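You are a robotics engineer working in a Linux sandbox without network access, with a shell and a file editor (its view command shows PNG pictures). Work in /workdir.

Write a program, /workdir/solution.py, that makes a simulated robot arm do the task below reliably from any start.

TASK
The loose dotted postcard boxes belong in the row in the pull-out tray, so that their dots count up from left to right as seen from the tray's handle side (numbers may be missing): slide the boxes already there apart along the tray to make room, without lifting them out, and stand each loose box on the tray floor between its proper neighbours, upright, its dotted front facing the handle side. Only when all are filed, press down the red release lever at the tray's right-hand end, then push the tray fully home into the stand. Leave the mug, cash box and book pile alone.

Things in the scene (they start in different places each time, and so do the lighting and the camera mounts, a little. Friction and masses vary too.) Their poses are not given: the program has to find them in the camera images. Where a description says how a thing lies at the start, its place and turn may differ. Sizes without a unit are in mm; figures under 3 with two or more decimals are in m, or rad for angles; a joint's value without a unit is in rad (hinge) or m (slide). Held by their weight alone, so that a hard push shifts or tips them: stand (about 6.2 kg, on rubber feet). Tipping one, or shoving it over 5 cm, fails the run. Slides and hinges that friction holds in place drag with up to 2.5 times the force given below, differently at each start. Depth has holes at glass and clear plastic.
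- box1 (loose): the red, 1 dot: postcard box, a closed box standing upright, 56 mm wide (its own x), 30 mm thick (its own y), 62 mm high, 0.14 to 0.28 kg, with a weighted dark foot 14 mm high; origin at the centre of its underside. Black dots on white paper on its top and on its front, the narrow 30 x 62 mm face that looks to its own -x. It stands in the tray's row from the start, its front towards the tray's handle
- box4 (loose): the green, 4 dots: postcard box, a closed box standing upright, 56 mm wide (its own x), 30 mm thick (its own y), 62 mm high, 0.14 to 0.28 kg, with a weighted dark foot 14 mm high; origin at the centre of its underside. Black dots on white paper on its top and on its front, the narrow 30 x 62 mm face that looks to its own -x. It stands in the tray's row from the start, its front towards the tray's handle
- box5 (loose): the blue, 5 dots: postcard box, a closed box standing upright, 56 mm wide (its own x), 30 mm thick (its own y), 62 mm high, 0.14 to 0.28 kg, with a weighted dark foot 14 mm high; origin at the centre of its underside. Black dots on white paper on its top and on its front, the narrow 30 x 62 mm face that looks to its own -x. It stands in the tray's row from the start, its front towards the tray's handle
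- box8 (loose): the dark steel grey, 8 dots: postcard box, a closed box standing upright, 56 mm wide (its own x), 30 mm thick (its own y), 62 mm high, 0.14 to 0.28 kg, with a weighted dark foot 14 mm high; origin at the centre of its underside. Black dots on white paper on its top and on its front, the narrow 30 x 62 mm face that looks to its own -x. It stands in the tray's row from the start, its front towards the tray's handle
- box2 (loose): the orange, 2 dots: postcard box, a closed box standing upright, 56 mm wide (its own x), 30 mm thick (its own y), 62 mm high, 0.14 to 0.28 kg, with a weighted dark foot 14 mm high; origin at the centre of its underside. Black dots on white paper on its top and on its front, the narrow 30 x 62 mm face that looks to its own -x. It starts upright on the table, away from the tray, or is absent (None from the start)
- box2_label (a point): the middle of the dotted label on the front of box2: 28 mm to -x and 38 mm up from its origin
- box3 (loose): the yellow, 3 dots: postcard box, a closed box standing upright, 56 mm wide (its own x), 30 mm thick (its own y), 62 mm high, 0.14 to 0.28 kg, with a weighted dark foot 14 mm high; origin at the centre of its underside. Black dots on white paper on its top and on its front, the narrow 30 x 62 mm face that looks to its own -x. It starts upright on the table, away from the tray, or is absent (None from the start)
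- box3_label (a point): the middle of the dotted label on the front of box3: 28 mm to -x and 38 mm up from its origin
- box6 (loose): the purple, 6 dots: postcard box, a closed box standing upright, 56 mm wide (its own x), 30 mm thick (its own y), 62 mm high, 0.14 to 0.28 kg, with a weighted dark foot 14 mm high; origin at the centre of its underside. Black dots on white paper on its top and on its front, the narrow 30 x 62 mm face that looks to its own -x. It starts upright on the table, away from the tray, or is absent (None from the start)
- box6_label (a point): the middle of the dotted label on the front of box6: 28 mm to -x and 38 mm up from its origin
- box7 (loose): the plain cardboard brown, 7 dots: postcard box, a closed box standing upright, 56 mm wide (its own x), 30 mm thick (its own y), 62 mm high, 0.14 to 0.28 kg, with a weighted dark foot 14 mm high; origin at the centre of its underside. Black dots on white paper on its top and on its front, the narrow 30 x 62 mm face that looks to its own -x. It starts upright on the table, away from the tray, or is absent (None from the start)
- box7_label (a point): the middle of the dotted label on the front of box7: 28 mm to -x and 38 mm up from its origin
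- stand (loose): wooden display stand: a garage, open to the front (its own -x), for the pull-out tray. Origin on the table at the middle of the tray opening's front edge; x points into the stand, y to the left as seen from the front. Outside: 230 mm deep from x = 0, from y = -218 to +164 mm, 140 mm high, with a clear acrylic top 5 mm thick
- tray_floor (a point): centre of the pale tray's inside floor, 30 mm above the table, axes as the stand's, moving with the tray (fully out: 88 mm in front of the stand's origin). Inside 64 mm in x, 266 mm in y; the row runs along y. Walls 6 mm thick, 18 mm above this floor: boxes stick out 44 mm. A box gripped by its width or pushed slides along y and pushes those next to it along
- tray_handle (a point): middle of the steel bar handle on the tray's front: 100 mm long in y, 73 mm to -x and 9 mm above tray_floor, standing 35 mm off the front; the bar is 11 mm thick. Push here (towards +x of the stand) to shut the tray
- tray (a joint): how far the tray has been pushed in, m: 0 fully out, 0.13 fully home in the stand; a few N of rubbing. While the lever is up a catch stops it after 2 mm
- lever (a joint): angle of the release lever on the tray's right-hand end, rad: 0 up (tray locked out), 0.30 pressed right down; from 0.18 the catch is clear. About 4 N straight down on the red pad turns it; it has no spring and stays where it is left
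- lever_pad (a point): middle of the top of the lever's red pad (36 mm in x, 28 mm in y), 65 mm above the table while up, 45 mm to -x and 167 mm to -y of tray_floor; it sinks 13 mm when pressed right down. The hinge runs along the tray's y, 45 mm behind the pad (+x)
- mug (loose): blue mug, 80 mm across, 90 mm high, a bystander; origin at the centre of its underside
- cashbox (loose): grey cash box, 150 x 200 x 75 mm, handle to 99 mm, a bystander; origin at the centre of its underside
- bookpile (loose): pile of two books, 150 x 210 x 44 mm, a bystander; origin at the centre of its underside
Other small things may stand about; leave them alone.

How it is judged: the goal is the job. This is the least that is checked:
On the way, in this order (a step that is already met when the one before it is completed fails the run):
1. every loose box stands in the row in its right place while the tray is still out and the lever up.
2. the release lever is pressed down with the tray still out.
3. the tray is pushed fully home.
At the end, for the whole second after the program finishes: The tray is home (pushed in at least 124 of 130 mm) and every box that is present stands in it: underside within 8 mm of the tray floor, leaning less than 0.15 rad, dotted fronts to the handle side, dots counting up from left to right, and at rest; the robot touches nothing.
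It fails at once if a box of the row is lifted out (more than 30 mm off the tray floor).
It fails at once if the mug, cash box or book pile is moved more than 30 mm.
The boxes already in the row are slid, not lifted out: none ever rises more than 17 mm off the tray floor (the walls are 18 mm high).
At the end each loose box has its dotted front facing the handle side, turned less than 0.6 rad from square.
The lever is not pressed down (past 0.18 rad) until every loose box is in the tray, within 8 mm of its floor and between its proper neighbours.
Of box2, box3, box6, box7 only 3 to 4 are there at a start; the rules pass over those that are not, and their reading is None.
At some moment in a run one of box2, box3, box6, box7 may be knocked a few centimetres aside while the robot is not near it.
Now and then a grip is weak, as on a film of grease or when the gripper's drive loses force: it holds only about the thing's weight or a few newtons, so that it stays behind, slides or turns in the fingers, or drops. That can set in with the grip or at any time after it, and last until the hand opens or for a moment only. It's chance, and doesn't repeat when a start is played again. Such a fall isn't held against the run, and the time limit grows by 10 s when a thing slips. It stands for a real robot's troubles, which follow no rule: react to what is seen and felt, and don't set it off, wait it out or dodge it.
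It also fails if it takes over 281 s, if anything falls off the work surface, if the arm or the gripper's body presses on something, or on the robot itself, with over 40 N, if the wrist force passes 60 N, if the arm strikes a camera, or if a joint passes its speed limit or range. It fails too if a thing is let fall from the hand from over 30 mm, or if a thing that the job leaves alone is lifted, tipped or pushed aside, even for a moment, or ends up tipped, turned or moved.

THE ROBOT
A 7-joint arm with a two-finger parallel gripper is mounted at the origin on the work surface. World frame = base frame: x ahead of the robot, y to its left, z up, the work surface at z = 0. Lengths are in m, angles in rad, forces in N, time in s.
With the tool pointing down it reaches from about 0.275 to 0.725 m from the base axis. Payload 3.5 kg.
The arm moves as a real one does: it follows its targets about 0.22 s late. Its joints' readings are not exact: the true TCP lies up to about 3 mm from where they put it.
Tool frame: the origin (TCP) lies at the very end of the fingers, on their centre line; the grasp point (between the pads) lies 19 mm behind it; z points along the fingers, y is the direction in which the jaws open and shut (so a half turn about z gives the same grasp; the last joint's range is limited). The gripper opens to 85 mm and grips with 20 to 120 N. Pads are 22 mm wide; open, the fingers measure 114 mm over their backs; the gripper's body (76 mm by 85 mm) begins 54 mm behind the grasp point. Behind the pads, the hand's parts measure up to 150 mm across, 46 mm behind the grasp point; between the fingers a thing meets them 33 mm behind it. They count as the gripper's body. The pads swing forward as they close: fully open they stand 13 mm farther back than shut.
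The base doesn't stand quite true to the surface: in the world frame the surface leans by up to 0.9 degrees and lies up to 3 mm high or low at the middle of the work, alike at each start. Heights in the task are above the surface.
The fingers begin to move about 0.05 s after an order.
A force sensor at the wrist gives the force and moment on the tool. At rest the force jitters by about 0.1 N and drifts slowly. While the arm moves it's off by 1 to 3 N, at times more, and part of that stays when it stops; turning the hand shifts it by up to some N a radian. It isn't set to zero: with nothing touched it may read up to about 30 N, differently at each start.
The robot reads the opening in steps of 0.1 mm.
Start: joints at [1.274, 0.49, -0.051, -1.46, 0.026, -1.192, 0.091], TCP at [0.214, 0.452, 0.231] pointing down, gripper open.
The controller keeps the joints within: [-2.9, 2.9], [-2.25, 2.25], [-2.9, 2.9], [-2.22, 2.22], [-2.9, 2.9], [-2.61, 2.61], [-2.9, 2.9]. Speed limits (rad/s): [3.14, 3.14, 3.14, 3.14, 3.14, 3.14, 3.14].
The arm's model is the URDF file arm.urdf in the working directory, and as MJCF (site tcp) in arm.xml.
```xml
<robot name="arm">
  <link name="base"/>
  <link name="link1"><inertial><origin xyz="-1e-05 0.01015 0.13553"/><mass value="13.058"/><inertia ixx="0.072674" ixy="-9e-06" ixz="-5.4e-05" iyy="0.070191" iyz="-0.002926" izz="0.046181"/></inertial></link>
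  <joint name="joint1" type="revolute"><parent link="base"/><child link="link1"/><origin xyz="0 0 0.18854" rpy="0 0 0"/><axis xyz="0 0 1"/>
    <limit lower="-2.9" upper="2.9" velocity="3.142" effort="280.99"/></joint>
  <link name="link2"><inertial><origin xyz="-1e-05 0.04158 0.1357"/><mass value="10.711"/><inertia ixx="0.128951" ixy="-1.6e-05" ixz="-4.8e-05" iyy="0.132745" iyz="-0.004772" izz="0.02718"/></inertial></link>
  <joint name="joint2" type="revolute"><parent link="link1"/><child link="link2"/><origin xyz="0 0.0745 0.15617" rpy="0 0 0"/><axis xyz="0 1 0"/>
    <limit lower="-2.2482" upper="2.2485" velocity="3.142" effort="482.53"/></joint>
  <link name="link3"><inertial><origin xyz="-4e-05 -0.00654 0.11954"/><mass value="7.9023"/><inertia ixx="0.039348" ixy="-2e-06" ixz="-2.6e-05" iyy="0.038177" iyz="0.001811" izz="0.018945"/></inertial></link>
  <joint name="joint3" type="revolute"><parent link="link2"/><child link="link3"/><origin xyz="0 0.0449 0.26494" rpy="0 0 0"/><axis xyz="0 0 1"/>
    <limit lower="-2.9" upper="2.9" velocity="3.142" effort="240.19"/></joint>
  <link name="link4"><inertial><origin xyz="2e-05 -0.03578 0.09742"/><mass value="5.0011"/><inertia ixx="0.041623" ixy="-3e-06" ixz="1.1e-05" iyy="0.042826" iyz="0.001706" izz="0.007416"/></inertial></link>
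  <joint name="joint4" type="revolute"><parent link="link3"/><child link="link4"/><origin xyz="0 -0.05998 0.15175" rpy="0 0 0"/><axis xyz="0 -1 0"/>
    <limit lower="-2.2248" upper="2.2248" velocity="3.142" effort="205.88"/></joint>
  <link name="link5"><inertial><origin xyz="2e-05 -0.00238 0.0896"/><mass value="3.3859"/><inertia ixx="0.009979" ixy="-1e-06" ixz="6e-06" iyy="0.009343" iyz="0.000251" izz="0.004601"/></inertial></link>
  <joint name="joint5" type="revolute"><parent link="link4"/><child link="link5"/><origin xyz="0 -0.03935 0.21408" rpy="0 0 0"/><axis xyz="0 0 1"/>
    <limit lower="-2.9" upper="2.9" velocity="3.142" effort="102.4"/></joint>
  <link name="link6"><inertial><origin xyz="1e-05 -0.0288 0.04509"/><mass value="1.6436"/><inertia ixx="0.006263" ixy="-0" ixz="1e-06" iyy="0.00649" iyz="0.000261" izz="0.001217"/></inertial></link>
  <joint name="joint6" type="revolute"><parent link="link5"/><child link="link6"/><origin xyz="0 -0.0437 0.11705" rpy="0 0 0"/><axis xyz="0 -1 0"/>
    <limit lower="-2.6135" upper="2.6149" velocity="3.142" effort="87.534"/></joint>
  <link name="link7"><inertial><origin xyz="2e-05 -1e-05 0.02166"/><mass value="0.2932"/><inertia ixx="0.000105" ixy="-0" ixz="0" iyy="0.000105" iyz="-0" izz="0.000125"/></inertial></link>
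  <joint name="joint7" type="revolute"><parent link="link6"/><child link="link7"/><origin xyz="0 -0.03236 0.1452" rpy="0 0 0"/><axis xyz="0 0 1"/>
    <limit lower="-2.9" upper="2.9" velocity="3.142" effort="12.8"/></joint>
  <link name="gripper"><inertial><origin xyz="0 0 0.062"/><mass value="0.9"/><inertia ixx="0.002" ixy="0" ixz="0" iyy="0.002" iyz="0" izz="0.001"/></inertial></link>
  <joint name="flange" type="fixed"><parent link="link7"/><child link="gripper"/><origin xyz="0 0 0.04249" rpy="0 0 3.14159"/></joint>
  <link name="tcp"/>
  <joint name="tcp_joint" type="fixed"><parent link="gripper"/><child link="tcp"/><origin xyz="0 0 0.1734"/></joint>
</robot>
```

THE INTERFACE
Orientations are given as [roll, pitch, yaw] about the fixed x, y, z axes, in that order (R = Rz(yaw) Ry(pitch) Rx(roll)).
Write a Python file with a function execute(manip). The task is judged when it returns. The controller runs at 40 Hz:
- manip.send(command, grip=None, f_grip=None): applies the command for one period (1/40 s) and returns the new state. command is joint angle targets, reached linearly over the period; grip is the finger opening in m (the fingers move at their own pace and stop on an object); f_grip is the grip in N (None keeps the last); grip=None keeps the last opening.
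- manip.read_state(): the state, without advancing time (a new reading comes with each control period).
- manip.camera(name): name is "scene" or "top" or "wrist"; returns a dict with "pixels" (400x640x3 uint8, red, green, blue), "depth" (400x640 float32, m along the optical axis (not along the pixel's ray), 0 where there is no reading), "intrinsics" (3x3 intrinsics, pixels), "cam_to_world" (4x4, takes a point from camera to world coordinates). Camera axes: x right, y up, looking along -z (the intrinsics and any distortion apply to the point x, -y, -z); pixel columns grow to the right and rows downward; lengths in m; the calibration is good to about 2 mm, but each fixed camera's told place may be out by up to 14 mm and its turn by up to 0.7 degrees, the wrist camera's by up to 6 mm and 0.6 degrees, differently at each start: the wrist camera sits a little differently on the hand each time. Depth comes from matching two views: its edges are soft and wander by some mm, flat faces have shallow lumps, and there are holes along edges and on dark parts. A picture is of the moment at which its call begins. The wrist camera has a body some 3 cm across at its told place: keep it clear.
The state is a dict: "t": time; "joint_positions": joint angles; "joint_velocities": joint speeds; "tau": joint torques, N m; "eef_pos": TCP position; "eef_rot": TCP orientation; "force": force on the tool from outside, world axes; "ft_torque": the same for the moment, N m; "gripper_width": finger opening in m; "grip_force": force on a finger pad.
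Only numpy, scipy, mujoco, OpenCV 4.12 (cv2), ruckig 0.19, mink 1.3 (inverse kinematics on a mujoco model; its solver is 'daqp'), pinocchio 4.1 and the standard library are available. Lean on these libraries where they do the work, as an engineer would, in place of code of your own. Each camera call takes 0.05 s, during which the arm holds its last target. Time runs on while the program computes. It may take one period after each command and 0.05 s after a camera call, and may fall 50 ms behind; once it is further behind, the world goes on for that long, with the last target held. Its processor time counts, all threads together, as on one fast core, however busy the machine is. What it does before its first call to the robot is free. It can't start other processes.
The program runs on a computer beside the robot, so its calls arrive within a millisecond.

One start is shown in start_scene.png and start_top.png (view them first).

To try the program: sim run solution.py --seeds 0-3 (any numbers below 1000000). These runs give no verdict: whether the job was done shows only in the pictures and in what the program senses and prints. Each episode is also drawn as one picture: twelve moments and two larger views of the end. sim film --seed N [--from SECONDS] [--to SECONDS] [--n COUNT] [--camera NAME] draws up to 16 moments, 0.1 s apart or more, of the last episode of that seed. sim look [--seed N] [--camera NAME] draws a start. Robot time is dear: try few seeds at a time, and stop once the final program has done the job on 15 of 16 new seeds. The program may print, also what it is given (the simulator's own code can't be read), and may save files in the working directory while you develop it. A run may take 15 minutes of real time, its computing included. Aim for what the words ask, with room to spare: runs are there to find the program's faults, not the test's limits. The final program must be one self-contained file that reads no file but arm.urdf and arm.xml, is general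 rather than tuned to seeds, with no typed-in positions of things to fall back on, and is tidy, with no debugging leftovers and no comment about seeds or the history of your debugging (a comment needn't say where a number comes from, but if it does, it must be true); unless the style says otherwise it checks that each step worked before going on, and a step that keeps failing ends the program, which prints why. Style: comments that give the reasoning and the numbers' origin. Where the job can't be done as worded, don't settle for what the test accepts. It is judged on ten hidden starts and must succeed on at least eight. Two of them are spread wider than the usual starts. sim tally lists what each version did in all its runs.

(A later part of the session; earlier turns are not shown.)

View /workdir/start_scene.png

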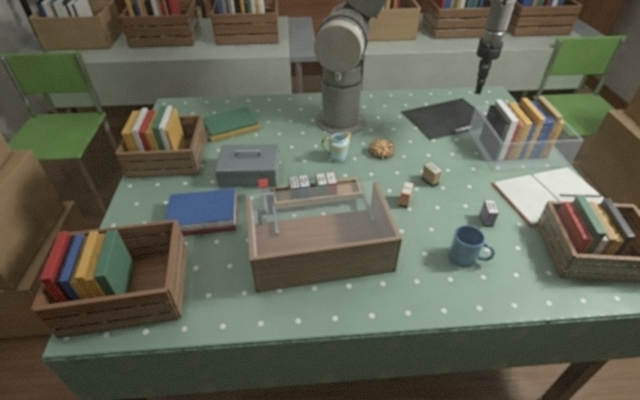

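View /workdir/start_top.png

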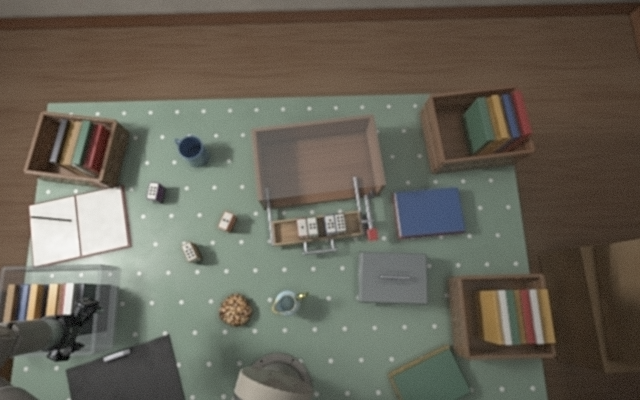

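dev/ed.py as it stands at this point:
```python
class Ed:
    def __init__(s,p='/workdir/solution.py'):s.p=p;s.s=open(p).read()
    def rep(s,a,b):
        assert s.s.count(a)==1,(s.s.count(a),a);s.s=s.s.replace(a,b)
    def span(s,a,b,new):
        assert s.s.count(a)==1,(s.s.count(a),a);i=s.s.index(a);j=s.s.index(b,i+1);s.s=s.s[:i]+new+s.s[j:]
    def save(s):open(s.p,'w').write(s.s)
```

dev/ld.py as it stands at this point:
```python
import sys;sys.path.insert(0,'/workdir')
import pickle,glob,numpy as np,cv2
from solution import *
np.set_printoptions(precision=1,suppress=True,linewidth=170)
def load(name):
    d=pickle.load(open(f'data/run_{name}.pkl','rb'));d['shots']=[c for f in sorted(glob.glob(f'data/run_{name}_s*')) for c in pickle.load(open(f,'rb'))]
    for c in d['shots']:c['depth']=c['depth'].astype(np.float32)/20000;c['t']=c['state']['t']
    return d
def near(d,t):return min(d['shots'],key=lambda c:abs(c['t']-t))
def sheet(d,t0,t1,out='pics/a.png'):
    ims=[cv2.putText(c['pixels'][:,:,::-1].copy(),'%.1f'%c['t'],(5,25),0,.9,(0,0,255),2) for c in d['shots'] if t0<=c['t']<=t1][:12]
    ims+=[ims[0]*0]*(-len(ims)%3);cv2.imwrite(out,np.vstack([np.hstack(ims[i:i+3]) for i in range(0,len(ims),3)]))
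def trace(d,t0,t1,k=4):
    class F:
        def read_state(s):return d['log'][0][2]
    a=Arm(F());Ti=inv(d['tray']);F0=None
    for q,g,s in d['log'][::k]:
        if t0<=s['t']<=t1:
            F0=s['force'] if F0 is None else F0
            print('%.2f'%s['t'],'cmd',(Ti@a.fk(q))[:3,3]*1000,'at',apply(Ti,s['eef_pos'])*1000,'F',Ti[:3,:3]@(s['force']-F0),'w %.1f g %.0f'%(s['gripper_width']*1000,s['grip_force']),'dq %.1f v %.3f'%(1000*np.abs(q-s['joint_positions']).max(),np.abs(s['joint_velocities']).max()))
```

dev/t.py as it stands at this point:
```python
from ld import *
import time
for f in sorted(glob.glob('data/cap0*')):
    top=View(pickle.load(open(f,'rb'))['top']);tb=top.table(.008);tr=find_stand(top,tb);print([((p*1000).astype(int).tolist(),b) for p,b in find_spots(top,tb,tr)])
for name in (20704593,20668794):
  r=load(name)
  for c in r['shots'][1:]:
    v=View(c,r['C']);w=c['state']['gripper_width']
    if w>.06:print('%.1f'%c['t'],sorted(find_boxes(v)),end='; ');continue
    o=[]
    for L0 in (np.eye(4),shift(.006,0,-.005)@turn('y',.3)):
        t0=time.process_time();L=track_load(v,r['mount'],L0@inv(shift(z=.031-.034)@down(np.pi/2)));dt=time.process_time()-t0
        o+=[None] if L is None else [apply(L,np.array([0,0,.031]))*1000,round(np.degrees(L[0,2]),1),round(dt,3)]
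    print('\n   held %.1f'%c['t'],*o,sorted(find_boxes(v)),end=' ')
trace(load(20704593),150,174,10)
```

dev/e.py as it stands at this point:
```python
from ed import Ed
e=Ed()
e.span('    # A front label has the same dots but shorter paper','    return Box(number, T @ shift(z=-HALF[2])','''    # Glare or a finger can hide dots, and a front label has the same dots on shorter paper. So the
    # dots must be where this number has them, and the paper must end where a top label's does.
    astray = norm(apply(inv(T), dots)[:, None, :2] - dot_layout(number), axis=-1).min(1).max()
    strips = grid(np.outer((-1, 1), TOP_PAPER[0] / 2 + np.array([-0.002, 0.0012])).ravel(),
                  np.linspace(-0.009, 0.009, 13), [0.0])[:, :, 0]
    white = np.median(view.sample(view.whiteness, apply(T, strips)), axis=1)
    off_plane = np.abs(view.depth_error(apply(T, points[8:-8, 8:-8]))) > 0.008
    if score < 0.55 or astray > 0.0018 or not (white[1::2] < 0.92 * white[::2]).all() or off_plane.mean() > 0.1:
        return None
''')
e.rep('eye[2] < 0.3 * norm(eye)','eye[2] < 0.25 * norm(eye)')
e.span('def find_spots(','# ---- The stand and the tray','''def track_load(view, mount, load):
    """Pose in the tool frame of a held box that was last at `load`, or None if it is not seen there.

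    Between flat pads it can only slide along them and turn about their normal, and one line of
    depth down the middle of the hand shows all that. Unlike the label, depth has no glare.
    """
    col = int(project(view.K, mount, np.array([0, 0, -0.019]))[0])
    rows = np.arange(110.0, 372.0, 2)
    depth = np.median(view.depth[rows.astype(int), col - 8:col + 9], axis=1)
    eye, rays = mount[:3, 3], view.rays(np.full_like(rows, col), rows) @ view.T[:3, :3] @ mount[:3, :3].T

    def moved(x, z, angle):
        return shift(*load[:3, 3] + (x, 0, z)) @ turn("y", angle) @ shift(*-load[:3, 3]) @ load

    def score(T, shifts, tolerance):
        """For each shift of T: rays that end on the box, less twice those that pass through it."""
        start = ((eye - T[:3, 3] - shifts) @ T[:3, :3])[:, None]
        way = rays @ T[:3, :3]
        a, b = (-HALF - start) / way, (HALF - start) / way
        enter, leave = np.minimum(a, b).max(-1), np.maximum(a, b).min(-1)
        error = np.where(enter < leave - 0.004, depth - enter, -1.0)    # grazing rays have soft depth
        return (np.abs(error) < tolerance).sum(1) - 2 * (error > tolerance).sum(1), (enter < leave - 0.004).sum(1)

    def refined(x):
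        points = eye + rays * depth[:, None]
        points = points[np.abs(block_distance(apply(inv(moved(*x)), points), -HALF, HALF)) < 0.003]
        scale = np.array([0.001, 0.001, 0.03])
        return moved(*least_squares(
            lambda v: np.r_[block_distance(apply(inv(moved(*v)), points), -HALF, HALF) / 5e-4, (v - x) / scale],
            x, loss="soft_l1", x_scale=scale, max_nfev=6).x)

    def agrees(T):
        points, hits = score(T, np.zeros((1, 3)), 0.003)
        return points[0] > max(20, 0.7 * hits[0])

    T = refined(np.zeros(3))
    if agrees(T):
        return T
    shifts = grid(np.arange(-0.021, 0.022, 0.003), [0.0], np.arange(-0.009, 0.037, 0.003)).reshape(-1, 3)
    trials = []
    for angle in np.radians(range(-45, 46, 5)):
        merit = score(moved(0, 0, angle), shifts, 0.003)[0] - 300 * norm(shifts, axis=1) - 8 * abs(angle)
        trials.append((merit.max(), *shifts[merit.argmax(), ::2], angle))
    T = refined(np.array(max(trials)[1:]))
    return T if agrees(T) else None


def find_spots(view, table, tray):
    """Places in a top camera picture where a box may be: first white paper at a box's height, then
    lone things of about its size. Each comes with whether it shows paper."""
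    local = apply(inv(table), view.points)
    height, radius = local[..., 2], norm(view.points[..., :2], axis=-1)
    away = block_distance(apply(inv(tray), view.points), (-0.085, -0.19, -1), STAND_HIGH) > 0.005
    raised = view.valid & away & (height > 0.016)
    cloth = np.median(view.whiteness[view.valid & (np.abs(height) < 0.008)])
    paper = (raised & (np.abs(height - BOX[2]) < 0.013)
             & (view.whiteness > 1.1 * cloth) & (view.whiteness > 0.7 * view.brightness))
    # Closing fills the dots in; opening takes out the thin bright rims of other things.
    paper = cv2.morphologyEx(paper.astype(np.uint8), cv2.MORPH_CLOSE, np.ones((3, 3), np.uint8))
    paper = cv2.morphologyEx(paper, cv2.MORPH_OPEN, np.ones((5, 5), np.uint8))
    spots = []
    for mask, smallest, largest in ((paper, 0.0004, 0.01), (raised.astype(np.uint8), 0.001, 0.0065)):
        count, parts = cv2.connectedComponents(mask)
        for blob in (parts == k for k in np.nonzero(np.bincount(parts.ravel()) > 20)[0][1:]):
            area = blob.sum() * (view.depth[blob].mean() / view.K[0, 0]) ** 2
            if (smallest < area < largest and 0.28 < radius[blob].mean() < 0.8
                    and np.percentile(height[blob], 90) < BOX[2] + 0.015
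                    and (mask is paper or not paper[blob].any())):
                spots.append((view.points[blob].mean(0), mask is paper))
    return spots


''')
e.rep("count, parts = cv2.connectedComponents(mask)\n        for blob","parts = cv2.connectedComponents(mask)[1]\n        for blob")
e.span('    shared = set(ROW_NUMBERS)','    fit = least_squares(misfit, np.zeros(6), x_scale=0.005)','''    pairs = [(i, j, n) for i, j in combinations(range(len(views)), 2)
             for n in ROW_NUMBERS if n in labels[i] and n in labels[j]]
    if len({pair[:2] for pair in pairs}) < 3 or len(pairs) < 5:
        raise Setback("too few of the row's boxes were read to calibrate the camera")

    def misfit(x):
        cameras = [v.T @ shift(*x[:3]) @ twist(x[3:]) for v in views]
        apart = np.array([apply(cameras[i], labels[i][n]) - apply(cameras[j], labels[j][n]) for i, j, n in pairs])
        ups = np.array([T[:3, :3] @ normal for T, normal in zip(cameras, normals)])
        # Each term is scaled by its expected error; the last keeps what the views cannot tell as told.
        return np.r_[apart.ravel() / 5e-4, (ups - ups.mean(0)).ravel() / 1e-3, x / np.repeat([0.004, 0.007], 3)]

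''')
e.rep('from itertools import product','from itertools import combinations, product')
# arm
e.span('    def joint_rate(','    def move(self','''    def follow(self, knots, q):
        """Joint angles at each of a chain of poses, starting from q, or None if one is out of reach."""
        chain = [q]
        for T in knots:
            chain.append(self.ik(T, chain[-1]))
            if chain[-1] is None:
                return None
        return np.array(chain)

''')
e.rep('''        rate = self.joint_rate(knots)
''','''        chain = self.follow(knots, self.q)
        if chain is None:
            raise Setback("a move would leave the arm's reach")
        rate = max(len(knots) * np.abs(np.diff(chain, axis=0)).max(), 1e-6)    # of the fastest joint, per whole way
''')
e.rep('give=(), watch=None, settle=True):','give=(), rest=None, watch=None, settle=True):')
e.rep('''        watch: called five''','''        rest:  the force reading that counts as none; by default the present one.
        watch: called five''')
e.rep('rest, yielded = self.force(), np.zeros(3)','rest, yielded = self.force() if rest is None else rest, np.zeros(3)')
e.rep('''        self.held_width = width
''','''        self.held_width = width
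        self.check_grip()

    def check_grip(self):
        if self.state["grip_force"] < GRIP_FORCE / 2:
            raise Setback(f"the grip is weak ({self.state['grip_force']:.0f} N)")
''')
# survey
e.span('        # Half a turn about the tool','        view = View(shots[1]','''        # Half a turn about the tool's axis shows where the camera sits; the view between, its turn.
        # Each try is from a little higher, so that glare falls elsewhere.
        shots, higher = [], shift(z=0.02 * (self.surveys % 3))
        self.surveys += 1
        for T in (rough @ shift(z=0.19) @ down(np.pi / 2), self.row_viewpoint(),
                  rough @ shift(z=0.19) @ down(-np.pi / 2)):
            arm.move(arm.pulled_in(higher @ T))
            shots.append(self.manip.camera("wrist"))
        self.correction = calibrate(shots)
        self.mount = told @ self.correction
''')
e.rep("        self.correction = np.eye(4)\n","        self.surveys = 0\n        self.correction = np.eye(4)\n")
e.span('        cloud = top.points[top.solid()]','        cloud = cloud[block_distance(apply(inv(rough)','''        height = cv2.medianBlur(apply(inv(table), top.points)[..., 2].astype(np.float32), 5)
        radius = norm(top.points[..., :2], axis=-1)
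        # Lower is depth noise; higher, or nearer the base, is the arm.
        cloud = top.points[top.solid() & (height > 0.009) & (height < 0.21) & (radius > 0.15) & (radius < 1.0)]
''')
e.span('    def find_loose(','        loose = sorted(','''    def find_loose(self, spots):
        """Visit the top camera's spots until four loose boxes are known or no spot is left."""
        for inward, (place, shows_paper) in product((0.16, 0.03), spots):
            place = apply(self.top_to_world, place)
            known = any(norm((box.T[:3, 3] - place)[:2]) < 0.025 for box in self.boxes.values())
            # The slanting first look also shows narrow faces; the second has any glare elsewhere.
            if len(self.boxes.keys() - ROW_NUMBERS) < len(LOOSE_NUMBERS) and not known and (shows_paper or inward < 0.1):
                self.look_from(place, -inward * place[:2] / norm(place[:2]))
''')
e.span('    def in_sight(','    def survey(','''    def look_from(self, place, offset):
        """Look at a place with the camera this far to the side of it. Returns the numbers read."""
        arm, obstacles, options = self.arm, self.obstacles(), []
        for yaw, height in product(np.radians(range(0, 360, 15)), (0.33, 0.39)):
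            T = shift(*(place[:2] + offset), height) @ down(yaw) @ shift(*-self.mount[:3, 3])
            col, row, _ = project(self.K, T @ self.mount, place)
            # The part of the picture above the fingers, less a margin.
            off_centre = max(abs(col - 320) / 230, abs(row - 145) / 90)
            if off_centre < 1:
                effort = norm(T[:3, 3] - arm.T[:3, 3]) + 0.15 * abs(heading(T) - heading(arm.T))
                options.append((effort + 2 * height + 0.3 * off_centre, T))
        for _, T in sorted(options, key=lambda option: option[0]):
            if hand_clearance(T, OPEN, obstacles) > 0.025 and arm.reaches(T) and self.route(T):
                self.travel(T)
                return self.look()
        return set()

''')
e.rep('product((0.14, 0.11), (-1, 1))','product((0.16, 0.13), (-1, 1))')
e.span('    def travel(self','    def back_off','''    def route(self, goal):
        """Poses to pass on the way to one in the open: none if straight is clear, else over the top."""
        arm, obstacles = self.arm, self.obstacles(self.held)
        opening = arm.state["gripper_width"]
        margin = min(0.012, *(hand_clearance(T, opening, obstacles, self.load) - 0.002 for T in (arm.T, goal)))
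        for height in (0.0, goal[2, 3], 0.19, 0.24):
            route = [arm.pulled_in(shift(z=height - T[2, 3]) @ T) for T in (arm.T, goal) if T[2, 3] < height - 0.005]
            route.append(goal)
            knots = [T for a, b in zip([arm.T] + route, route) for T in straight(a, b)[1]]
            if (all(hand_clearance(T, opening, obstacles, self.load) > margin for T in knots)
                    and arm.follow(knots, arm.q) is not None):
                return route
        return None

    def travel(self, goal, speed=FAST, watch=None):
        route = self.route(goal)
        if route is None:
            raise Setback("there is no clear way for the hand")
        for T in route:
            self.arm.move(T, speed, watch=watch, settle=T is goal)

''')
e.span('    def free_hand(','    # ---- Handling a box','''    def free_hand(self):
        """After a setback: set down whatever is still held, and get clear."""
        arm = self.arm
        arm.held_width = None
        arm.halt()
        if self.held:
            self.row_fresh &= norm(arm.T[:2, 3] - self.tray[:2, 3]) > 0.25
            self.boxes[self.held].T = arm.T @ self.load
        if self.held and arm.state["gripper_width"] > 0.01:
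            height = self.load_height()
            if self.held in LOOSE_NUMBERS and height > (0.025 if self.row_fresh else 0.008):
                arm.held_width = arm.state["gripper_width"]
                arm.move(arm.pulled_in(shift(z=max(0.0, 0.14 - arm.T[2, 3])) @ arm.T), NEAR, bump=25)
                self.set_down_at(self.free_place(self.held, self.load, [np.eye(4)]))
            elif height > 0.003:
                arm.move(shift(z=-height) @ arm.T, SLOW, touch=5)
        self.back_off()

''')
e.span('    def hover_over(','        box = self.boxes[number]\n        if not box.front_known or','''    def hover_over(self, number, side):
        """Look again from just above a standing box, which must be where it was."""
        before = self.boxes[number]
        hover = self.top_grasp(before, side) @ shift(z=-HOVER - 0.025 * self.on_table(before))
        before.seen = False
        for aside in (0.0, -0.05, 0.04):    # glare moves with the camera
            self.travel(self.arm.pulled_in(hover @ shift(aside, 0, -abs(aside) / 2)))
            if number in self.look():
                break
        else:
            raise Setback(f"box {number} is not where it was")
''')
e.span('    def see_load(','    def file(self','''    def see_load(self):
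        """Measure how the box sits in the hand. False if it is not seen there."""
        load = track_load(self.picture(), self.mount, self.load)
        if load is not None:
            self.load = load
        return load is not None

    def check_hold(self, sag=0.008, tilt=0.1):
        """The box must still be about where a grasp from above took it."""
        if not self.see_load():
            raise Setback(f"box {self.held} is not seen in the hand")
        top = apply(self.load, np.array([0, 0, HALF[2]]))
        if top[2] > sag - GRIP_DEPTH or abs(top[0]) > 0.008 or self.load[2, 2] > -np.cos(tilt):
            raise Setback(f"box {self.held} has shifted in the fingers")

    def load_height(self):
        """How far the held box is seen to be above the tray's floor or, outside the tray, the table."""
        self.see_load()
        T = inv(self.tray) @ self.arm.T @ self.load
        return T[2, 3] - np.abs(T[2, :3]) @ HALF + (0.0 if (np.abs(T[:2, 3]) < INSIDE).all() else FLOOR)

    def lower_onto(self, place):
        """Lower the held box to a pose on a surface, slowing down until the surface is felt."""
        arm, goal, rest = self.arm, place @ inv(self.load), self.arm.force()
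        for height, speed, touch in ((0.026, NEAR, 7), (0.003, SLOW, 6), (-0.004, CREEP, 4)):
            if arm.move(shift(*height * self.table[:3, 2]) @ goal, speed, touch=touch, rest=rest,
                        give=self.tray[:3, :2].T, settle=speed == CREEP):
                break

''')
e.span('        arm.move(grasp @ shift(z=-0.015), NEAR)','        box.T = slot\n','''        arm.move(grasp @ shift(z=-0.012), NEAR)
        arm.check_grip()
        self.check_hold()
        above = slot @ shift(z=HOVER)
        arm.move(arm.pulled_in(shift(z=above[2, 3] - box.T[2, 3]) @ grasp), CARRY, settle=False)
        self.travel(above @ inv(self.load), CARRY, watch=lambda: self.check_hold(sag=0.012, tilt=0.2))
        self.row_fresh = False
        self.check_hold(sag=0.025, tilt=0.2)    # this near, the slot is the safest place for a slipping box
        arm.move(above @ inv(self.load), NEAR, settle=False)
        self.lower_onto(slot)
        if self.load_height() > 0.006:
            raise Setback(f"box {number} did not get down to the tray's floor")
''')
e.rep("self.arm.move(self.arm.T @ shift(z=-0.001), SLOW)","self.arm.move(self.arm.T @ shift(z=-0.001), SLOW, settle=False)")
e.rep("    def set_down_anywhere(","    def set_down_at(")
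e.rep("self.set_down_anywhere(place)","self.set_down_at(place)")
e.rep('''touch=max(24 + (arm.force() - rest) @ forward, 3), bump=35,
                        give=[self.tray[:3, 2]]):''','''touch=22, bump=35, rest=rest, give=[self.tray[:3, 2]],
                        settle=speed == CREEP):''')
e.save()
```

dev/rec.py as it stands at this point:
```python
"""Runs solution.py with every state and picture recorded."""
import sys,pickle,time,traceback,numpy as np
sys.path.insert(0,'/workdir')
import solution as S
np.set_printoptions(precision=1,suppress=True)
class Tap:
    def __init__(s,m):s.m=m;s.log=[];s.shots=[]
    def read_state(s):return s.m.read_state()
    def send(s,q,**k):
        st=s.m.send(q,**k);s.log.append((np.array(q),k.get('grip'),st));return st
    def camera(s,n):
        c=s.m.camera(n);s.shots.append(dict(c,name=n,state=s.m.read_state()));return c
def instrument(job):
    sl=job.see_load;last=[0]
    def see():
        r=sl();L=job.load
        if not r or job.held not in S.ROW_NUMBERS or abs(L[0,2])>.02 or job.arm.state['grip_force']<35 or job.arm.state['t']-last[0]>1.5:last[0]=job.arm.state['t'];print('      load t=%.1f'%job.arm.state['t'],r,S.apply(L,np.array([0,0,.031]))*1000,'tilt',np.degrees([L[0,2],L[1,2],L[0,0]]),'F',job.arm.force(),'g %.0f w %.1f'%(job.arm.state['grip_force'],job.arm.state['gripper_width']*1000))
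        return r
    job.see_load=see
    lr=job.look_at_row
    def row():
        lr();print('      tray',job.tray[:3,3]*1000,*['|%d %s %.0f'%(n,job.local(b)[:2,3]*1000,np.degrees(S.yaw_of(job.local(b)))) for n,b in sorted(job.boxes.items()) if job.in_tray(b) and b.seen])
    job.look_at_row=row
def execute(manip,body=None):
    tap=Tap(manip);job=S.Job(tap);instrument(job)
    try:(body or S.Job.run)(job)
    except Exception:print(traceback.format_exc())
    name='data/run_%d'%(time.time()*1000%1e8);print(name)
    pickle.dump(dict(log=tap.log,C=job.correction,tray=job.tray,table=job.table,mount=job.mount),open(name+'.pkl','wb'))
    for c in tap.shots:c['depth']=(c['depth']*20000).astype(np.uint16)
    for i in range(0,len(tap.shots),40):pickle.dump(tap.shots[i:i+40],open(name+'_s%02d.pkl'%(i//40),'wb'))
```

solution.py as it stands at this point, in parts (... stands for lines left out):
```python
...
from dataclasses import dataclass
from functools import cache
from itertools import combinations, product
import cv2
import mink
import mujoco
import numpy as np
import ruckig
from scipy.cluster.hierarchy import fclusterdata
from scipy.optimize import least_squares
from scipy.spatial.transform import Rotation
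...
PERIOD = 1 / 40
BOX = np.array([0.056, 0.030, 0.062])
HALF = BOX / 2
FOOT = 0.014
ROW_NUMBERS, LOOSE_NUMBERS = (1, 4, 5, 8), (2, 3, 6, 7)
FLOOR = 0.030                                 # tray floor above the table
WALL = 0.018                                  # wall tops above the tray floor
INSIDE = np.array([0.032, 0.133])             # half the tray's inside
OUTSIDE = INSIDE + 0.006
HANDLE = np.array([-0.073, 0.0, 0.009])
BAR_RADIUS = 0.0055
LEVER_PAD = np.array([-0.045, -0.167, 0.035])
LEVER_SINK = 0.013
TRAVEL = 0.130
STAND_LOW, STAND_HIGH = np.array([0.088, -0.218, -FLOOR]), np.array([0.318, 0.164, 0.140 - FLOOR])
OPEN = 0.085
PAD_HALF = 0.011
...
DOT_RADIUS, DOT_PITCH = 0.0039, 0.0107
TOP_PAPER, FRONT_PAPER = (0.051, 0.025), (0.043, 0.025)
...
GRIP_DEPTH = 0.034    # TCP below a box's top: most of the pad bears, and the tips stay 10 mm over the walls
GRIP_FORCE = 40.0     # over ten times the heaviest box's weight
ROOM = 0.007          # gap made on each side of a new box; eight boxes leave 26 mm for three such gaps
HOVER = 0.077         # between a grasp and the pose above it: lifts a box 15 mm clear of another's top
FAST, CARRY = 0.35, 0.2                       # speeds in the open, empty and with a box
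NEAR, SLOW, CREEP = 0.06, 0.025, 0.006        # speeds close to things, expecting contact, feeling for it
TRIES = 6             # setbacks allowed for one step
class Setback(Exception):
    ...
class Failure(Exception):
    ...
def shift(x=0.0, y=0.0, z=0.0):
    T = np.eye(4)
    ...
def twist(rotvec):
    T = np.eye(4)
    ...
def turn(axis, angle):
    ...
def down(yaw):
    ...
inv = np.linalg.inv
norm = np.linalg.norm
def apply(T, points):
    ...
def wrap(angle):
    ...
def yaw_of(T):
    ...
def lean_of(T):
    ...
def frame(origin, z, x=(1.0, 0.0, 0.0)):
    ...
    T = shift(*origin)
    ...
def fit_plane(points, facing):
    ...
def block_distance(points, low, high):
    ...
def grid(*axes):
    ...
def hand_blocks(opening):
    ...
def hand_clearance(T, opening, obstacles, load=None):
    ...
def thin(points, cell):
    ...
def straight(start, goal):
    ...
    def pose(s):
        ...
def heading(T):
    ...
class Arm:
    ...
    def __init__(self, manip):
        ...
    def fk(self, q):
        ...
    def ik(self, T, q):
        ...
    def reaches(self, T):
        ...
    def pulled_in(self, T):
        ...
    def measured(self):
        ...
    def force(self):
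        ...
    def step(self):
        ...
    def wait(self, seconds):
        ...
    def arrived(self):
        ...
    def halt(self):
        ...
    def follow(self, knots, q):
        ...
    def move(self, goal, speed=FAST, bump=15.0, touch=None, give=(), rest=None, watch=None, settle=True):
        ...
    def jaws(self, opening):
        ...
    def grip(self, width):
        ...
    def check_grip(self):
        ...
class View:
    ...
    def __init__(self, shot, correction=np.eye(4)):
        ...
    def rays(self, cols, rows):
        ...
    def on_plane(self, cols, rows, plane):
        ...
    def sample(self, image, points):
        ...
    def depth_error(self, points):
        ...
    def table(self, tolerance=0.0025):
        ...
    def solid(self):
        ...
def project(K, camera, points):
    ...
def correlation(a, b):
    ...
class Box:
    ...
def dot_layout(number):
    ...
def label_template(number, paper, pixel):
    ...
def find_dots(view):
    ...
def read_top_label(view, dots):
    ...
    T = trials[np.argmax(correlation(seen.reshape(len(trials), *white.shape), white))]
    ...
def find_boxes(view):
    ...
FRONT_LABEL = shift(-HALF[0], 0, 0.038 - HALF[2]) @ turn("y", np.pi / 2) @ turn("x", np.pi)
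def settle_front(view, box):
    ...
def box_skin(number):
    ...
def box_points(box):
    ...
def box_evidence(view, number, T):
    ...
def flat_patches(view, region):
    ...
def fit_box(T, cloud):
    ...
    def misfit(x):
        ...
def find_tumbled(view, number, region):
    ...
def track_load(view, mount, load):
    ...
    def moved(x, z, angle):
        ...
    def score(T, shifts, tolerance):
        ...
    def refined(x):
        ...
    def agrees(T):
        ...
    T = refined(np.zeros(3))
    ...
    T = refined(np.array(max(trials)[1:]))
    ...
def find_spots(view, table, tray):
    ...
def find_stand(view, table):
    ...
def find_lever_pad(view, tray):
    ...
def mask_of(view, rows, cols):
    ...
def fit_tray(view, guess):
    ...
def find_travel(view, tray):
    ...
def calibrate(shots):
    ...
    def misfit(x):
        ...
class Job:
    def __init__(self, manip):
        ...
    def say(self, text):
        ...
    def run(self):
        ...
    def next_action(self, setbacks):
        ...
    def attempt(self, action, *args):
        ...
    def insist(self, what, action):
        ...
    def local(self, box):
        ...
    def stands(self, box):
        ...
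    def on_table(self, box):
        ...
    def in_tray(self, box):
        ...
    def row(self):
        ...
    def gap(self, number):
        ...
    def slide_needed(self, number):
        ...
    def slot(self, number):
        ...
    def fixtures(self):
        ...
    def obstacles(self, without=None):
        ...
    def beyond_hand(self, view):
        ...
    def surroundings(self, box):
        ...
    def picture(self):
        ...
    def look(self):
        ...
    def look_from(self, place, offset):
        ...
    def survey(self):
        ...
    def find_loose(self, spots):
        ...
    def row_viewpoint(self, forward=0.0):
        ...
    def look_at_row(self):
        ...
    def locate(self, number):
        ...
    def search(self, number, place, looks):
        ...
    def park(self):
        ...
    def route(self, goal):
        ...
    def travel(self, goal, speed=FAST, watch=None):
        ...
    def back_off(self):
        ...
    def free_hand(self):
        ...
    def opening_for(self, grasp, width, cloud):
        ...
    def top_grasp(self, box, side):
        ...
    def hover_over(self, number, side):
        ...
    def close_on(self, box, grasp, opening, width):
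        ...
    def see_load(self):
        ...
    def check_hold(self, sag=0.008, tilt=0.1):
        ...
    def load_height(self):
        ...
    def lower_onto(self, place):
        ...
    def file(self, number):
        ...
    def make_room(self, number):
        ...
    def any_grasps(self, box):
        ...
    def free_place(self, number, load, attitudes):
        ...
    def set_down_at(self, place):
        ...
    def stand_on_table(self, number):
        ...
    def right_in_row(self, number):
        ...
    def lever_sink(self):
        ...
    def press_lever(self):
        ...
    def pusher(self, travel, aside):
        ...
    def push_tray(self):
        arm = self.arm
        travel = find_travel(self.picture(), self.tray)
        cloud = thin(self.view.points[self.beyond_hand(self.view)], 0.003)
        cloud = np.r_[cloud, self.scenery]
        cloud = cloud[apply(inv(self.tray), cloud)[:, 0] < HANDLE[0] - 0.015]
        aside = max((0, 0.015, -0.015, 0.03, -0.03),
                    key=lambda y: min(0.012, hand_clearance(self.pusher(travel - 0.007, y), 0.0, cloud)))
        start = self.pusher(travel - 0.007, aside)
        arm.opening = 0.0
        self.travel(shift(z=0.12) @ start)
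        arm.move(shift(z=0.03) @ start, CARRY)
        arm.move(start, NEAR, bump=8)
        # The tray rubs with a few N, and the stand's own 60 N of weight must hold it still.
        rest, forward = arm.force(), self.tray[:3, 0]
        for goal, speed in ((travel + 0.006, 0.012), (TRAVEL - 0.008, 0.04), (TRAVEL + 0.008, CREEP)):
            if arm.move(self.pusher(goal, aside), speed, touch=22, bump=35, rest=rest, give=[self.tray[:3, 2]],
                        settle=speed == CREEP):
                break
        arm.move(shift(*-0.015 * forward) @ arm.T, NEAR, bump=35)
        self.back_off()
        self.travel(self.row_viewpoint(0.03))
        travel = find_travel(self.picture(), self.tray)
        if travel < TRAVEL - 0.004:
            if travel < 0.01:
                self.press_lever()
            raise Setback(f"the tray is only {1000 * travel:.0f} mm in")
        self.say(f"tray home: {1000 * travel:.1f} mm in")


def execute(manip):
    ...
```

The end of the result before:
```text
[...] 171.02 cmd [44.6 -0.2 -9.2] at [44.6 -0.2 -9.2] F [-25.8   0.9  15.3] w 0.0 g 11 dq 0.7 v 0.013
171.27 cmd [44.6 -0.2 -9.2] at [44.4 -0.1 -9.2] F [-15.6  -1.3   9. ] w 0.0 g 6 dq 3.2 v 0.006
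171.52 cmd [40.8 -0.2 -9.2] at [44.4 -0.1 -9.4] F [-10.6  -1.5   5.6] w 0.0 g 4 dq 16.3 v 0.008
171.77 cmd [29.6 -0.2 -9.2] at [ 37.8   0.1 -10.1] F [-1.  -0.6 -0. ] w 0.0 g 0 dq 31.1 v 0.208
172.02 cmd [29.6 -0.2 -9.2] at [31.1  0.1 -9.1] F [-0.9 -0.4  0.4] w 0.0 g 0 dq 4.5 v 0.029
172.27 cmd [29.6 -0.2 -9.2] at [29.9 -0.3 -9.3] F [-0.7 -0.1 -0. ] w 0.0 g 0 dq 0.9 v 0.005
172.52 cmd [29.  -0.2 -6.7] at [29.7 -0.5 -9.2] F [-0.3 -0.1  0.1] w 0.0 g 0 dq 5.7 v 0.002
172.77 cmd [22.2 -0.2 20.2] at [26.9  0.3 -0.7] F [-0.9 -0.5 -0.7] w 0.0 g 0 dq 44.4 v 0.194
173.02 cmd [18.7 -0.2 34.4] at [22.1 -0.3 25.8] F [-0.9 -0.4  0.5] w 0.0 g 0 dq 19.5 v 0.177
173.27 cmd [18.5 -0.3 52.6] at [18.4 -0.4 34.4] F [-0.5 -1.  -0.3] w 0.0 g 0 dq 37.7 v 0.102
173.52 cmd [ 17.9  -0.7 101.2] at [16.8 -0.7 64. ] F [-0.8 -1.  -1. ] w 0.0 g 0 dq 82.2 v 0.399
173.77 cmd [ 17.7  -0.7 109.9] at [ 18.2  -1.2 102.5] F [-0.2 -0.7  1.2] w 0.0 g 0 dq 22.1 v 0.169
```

```bash
cd /workdir; cat > dev/e.py <<'E'
from ed import Ed
e=Ed()
e.span('    def score(T, shifts, tolerance):','    T = refined(np.zeros(3))','''    def tally(T, shifts=np.zeros((1, 3))):
        """For each shift of T, the rays that end on the box and those that pass through it."""
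        start = ((eye - T[:3, 3] - shifts) @ T[:3, :3])[:, None]
        way = rays @ T[:3, :3]
        a, b = (-HALF - start) / way, (HALF - start) / way
        enter, leave = np.minimum(a, b).max(-1), np.maximum(a, b).min(-1)
        error = np.where(enter < leave - 0.004, depth - enter, -1.0)    # grazing rays have soft depth
        return np.abs(error) < 0.004, error > 0.004

    def refined(x):
        points = (eye + rays * depth[:, None])[tally(moved(*x))[0][0]]
        scale = np.array([0.001, 0.001, 0.03])
        return moved(*least_squares(
            lambda v: np.r_[block_distance(apply(inv(moved(*v)), points), -HALF, HALF) / 5e-4, (v - x) / scale],
            x, loss="soft_l1", x_scale=scale, max_nfev=6).x)

    def agrees(T):
        on, through = tally(T)
        return on.sum() > 18 and through.sum() < 4

''')
e.rep('''        merit = score(moved(0, 0, angle), shifts, 0.003)[0] - 300 * norm(shifts, axis=1) - 8 * abs(angle)
''','''        on, through = tally(moved(0, 0, angle), shifts)
        merit = on.sum(1) - 2 * through.sum(1) - 300 * norm(shifts, axis=1) - 8 * abs(angle)
''')
e.rep("speed, touch=22, bump=35","speed, touch=18, bump=35")
e.save()
s=open('/workdir/dev/rec.py').read()
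s=s.replace("mount=job.mount)","mount=job.mount,scenery=job.scenery)")
s=s.replace("if not r or job.held not in S.ROW_NUMBERS or abs(L[0,2])>.02 or job.arm.state['grip_force']<35 or job.arm.state['t']-last[0]>1.5:","top=S.apply(L,np.array([0,0,.031]))\n        if not r or abs(L[0,2])>.04 or abs(top[0])>.002 or top[2]>-.031 or job.arm.state['grip_force']<35:")
open('/workdir/dev/rec.py','w').write(s)
E
python3 dev/e.py; cat > dev/t.py <<'E'
from ld import *
for name in (20704593,20668794):
  r=load(name);L=None
  for c in r['shots'][1:]:
    w=c['state']['gripper_width']
    if w>.06:L=None;continue
    v=View(c,r['C']);L0=inv(shift(z=.031-.034)@down(np.pi/2))
    L=track_load(v,r['mount'],L0 if L is None else L)
    print('%.1f'%c['t'],None if L is None else (apply(L,np.array([0,0,.031]))[::2]*1000).round(1).tolist()+[round(float(np.degrees(L[0,2])),1)],end=' ')
E
python3 dev/t.py
```

```text
38.0 [0.9, -33.6, 0.2] 38.3 [-0.1, -33.8, -0.0] 38.7 [-0.2, -33.7, -0.6] 39.0 [-0.1, -33.7, -0.0] 39.4 [-0.5, -33.7, -0.9] 39.8 [-0.1, -33.6, -0.3] 40.1 [-0.2, -33.7, -0.4] 40.5 [-0.3, -33.7, -0.4] 40.8 [-0.3, -33.7, -0.4] 41.2 [-0.1, -33.6, -0.4] 51.1 [-0.3, -33.7, -0.2] 54.2 [-0.2, -33.6, -0.0] 59.4 [-0.2, -33.7, -0.5] 69.7 [0.5, -33.5, 0.1] 73.0 [0.5, -33.5, -0.2] 78.0 [0.6, -33.5, 0.4] 88.3 [0.7, -33.6, 0.5] 88.7 [0.8, -33.7, 0.8] 89.1 [2.0, -33.6, 1.2] 89.4 [2.1, -33.6, 1.3] 89.8 [3.6, -33.6, 1.0] 90.2 [4.6, -33.6, 1.5] 136.5 [-0.2, -33.5, -0.1] 140.6 [-0.3, -33.5, -0.3] 145.2 [-0.4, -33.4, -0.6] 37.7 [0.4, -33.3, -0.2] 38.0 [0.3, -33.3, 0.4] 38.4 [1.3, -33.3, 0.7] 38.7 [1.5, -33.3, 1.0] 39.1 [2.3, -33.3, 1.3] 39.4 [4.0, -33.3, 2.3] 50.1 [-0.3, -33.2, -0.3] 50.7 [-0.0, -33.2, 0.2] 70.3 [-0.0, -33.1, 0.4] 70.8 [-0.1, -33.1, 0.2] 90.8 [1.7, -33.3, 1.4] 91.2 [0.3, -33.3, 0.8] 91.5 [0.2, -33.3, 0.2] 91.9 [0.3, -33.3, 0.4] 92.2 [-0.0, -33.4, 0.1] 92.6 [0.2, -33.3, 0.3] 92.9 [0.1, -33.3, 0.2] 93.3 [0.1, -33.4, 0.3] 93.6 [0.1, -33.3, 0.1] 104.1 [0.2, -33.0, 0.4] 104.4 [1.7, -31.7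, 0.3] 104.8 [10.8, -32.6, 0.1] 115.5 [-0.3, -33.3, 0.1] 115.9 [-0.5, -33.3, -0.1] 116.2 [-0.4, -33.3, 0.0] 127.8 [0.4, -33.2, 0.7] 128.3 [0.5, -33.3, 0.6] 131.3 [0.5, -33.2, 0.7] 132.3 [0.3, -33.2, 0.1] 133.2 [0.5, -33.2, 0.4] 134.0 [0.3, -33.2, 0.3] 134.9 [0.4, -33.2, 0.3]
```

```bash
cd /workdir; cat > dev/e.py <<'E'
from ed import Ed
e=Ed()
e.rep('''        points = (eye + rays * depth[:, None])[tally(moved(*x))[0][0]]
''','''        points = (eye + rays * depth[:, None])[tally(moved(*x))[0][0]]
        # Near an edge, a point may as well be a neighbour's.
        points = points[np.sort(HALF - np.abs(apply(inv(moved(*x)), points)))[:, 1] > 0.004]
''')
e.save()
E
python3 dev/e.py; python3 dev/t.py && time sim run dev/rec.py --seeds 1,2,4,5
```

```text
38.0 [-0.4, -33.7, -0.8] 38.3 [0.0, -33.8, -0.4] 38.7 [-0.3, -33.8, -0.7] 39.0 [-0.1, -33.7, -0.1] 39.4 [-0.4, -33.7, -0.8] 39.8 [-0.1, -33.6, -0.2] 40.1 [-0.2, -33.7, -0.4] 40.5 [-0.2, -33.7, -0.4] 40.8 [-0.3, -33.8, -0.4] 41.2 [-0.0, -33.7, -0.3] 51.1 [-0.3, -33.7, -0.3] 54.2 [-0.2, -33.7, -0.0] 59.4 [-0.2, -33.8, -0.6] 69.7 [0.6, -33.6, 0.2] 73.0 [0.5, -33.6, -0.2] 78.0 [0.6, -33.6, -0.0] 88.3 [-0.1, -33.7, -0.1] 88.7 [-0.2, -33.8, -0.3] 89.1 [-0.1, -33.7, -0.2] 89.4 [0.0, -33.7, 0.1] 89.8 [-0.4, -33.7, -0.7] 90.2 [-0.2, -33.8, -0.3] 136.5 [-0.1, -33.5, -0.1] 140.6 [-0.3, -33.5, -0.3] 145.2 [-0.3, -33.4, -0.8] 37.7 [0.4, -33.4, -0.3] 38.0 [0.5, -33.4, 0.2] 38.4 [0.3, -33.4, -0.0] 38.7 [0.4, -33.4, 0.1] 39.1 [0.3, -33.4, -0.1] 39.4 [0.7, -33.4, 0.6] 50.1 [-0.3, -33.3, -0.3] 50.7 [-0.0, -33.3, 0.1] 70.3 [-0.0, -33.2, 0.4] 70.8 [-0.1, -33.1, 0.2] 90.8 [0.2, -33.4, 0.4] 91.2 [0.3, -33.4, 0.6] 91.5 [0.2, -33.4, 0.1] 91.9 [0.4, -33.4, 0.5] 92.2 [0.0, -33.4, 0.1] 92.6 [0.2, -33.4, 0.3] 92.9 [0.3, -33.4, 0.3] 93.3 [0.2, -33.4, 0.4] 93.6 [0.1, -33.4, 0.0] 104.1 [0.3, -33.1, 0.4] 104.4 [6.2, -31.7, 0.1] 104.8 [10.6, -32.7, -0.2] 115.5 [-0.3, -33.4, 0.1] 115.9 [-0.4, -33.3, 0.0] 116.2 [-0.4, -33.3, 0.0] 127.8 [0.4, -33.2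, 0.6] 128.3 [0.5, -33.3, 0.7] 131.3 [0.6, -33.2, 0.8] 132.3 [0.4, -33.2, 0.1] 133.2 [0.5, -33.3, 0.5] 134.0 [0.4, -33.2, 0.4] 134.9 [0.4, -33.2, 0.4] seed 1: ran (114.97 s, 15.27 s of it while the program computed)
  peaks (forces smoothed over 0.04 s; joint_speed as a share of its limit): {'wrist_N': 8.97, 'joint_speed': 0.54}
  printed:
    [ 13.2 s] setback: found only the loose boxes [2, 7]
    [ 29.3 s] loose boxes: [2, 3, 7]
    [ 39.0 s] box 4 slid -85 mm
          tray [567.8   8.4  30.6] |1 [ 0.  64.3] 0 |4 [ -0.4 -49.6] 0 |5 [  0.7 -79.6] 0 |8 [   0.8 -109.3] 0
    [ 58.4 s] box 2 set in the row
          tray [567.9   8.6  30.6] |1 [ 0.1 64.4] 0 |2 [ 0.1 26.5] 0 |4 [ -0.6 -50. ] 0 |5 [  0.6 -79.6] 0 |8 [   0.7 -109.2] 0
    [ 63.1 s] setback: box 3 has moved
    [ 79.7 s] box 3 set in the row
          tray [568.    8.4  30.6] |1 [ 0.1 64.6] 0 |2 [ 0.1 26.6] 0 |3 [ -0.2 -11.6] 0 |4 [ -0.5 -49.8] 0 |5 [  0.7 -79.7] 0 |8 [   0.7 -109.3] 0
    [ 90.9 s] box 5 slid +49 mm
          tray [568.1   8.8  30.6] |1 [ 0.4 87.9] 0 |2 [ 0.5 58.5] 0 |4 [-1.  -1.4] 0 |5 [ -0.6 -31.2] 0 |8 [   0.6 -109.5] 0
    [ 94.9 s] box 3 found leaning 89 degrees
    [ 96.5 s] box 3 found leaning 89 degrees
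    [ 96.5 s] setback: there is no way to take hold of box 3
    [ 99.5 s] box 3 found leaning 89 degrees
    [ 99.5 s] setback: there is no way to take hold of box 3
    [102.2 s] box 3 found leaning 89 degrees
    [102.2 s] setback: there is no way to take hold of box 3
    [105.4 s] box 3 found leaning 90 degrees
    [105.4 s] setback: there is no way to take hold of box 3
    [108.4 s] box 3 found leaning 90 degrees
    [108.4 s] setback: there is no way to take hold of box 3
    [111.1 s] box 3 found leaning 90 degrees
    [111.1 s] setback: there is no way to take hold of box 3
    Traceback (most recent call last):
      File "/workdir/dev/rec.py", line 27, in execute
        try:(body or S.Job.run)(job)
            ~~~~~~~~~~~~~~~~~~~^^^^^
      File "/workdir/solution.py", line 881, in run
        raise Failure(f"box {number} gave trouble {setbacks[number]} times")
    solution.Failure: box 3 gave trouble 7 times
    
    data/run_21166402
seed 2: ran (137.96 s, 2.78 s of it while the program computed)
  peaks (forces smoothed over 0.04 s; joint_speed as a share of its limit): {'wrist_N': 21.53, 'joint_speed': 0.54}
  printed:
    [ 13.9 s] loose boxes: [3, 6, 7]
    [ 24.0 s] box 4 slid -48 mm
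          tray [ 598.8 -206.3   30.5] |1 [ 0.  91.6] -0 |4 [-0.1 13.5] 0 |5 [  0.8 -16.7] 0 |8 [  0.9 -46.6] 0
    [ 43.5 s] box 3 set in the row
          tray [ 598.8 -206.3   30.5] |1 [-0.2 91.6] 0 |3 [-0.  52.4] -0 |4 [ 0.  13.5] 0 |5 [  0.7 -16.5] 0 |8 [  1.  -46.6] 0
    [ 55.0 s] box 8 slid -70 mm
          tray [ 598.8 -206.3   30.5] |1 [ 0.2 91.2] -0 |3 [ 0.2 52.3] -0 |4 [ 0.  13.3] -0 |5 [  0.8 -16.6] 0 |8 [  -1.1 -115.3] -0
    [ 66.1 s] box 5 slid +16 mm
          tray [ 598.7 -206.4   30.5] |1 [ 0.1 91.6] -0 |3 [-0.1 57.5] -0 |4 [-1.2 27.4] -0 |5 [-1.4 -2.5] 0 |8 [  -0.5 -115.1] 0
    [ 87.1 s] box 6 set in the row
          tray [ 598.8 -206.5   30.5] |1 [-0.1 91.7] -0 |3 [-0.4 57.9] -0 |4 [-1.4 27.6] -0 |5 [-1.4 -2.5] 0 |6 [ -0.3 -39.9] 0 |8 [  -0.5 -114.9] 0
    [ 91.8 s] setback: box 7 has moved
    [109.0 s] box 7 set in the row
          tray [ 598.8 -206.2   30.5] |1 [-0.2 91.4] 0 |3 [-0.4 57.7] -0 |4 [-1.5 27.5] -0 |5 [-1.4 -2.8] 0 |6 [ -0.4 -40.1] 0 |7 [ -0.3 -77.8] 0 |8 [  -0.6 -115.2] 0
    [111.2 s] all filed: [1, 3, 4, 5, 6, 7, 8]
    [122.0 s] lever down by 14.1 mm
    [136.4 s] tray home: 129.2 mm in
    data/run_21199080
seed 4: ran (134.05 s, 3.15 s of it while the program computed)
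  peaks (forces smoothed over 0.04 s; joint_speed as a share of its limit): {'wrist_N': 22.71, 'joint_speed': 0.54}
  printed:
    [ 23.2 s] loose boxes: [2, 6, 7]
    [ 33.8 s] box 1 slid +47 mm
          tray [ 561.6 -191.7   25.2] |1 [  0.3 109.7] -0 |4 [-0.1 31.5] -0 |5 [ 0.1 -7.2] -0 |8 [ -0.  -37.8] -0
    [ 51.1 s] box 2 set in the row
          tray [ 561.7 -191.8   25.3] |1 [  0.3 109.8] -0 |2 [ 0.1 70.9] -1 |4 [ 0.1 31.4] -0 |5 [ 0.  -7.4] 0 |8 [  0.1 -38. ] 0
    [ 62.9 s] box 8 slid -78 mm
          tray [ 561.8 -191.8   25.2] |1 [  0.3 109.7] -0 |2 [ 0.1 71. ] -1 |4 [-0.1 31.6] -0 |5 [-0.  -7.3] 0 |8 [  -0.  -115.8] 0
    [ 83.9 s] box 6 set in the row
          tray [ 561.7 -191.8   25.3] |1 [  0.3 109.5] -0 |2 [ 0.2 71. ] -1 |4 [ 0.1 31.6] 0 |5 [ 0.1 -7.4] 0 |6 [  0.2 -43.5] 0 |8 [   0.2 -115.7] 0
    [105.2 s] box 7 set in the row
          tray [ 561.8 -191.5   25.2] |1 [  0.3 109.4] -0 |2 [-0. 71.] -1 |4 [-0.1 31. ] -0 |5 [-0.  -7.6] 0 |6 [  0.1 -43.7] 0 |7 [ -0.2 -79.4] -0 |8 [  -0.1 -116.1] -0
    [107.4 s] all filed: [1, 2, 4, 5, 6, 7, 8]
    [117.9 s] lever down by 13.5 mm
    [132.5 s] tray home: 129.7 mm in
    data/run_21168432
seed 5: ran (147.0 s, 3.35 s of it while the program computed)
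  peaks (forces smoothed over 0.04 s; joint_speed as a share of its limit): {'wrist_N': 22.16, 'joint_speed': 0.54}
  printed:
    [ 14.8 s] loose boxes: [2, 3, 7]
    [ 26.2 s] box 4 slid -84 mm
          tray [524.5 -20.6  26. ] |1 [ 0.3 62.5] -0 |4 [ -1.5 -50.2] -0 |5 [ -1.8 -80.7] -0 |8 [  -1.8 -110.1] -0
    [ 46.2 s] box 2 set in the row
          tray [524.5 -20.6  26. ] |1 [ 0.4 62.9] -0 |2 [ 0.2 25.2] -0 |4 [ -1.7 -50.2] -0 |5 [ -2.1 -80.4] -0 |8 [  -2.  -110.3] -0
    [ 63.9 s] box 3 set in the row
          tray [524.6 -20.6  26.1] |1 [ 0.2 62.8] -0 |2 [ 0.1 25.1] 0 |3 [  0.2 -12.7] -0 |4 [ -1.7 -50.2] -0 |5 [ -2.  -80.6] -0 |8 [  -2.  -110.1] -0
    [ 75.3 s] box 5 slid +49 mm
          tray [524.5 -20.5  26. ] |1 [ 1.8 87.5] 0 |2 [ 2.2 57.4] 0 |3 [ 2.  27.4] 0 |4 [-0.2 -2.4] 0 |5 [  0.  -32.6] 0 |8 [  -1.8 -110.6] 0
    [ 79.7 s] setback: box 7 has moved
    [ 82.0 s] no room for the fingers at box 7
    [100.8 s] box 7 set down on open table
    [117.5 s] box 7 set in the row
          tray [524.7 -20.7  26. ] |1 [ 1.9 87.7] 0 |2 [ 2.3 57.4] -0 |3 [ 2.1 27.6] 0 |4 [-0.2 -2. ] 0 |5 [  0.1 -32.5] 0 |7 [ -0.2 -70.7] -0 |8 [  -1.9 -110. ] -0
    [119.9 s] all filed: [1, 2, 3, 4, 5, 7, 8]
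    [130.6 s] lever down by 13.1 mm
    [145.4 s] tray home: 129.4 mm in
    data/run_21192558
seed 1 drawn, picture: /workdir/pics/film_18_1.png
seed 2 drawn, picture: /workdir/pics/film_18_2.png
seed 4 drawn, picture: /workdir/pics/film_18_4.png
seed 5 drawn, picture: /workdir/pics/film_18_5.png
4 run

real	2m47.607s
user	0m0.029s
sys	0m0.000s
```

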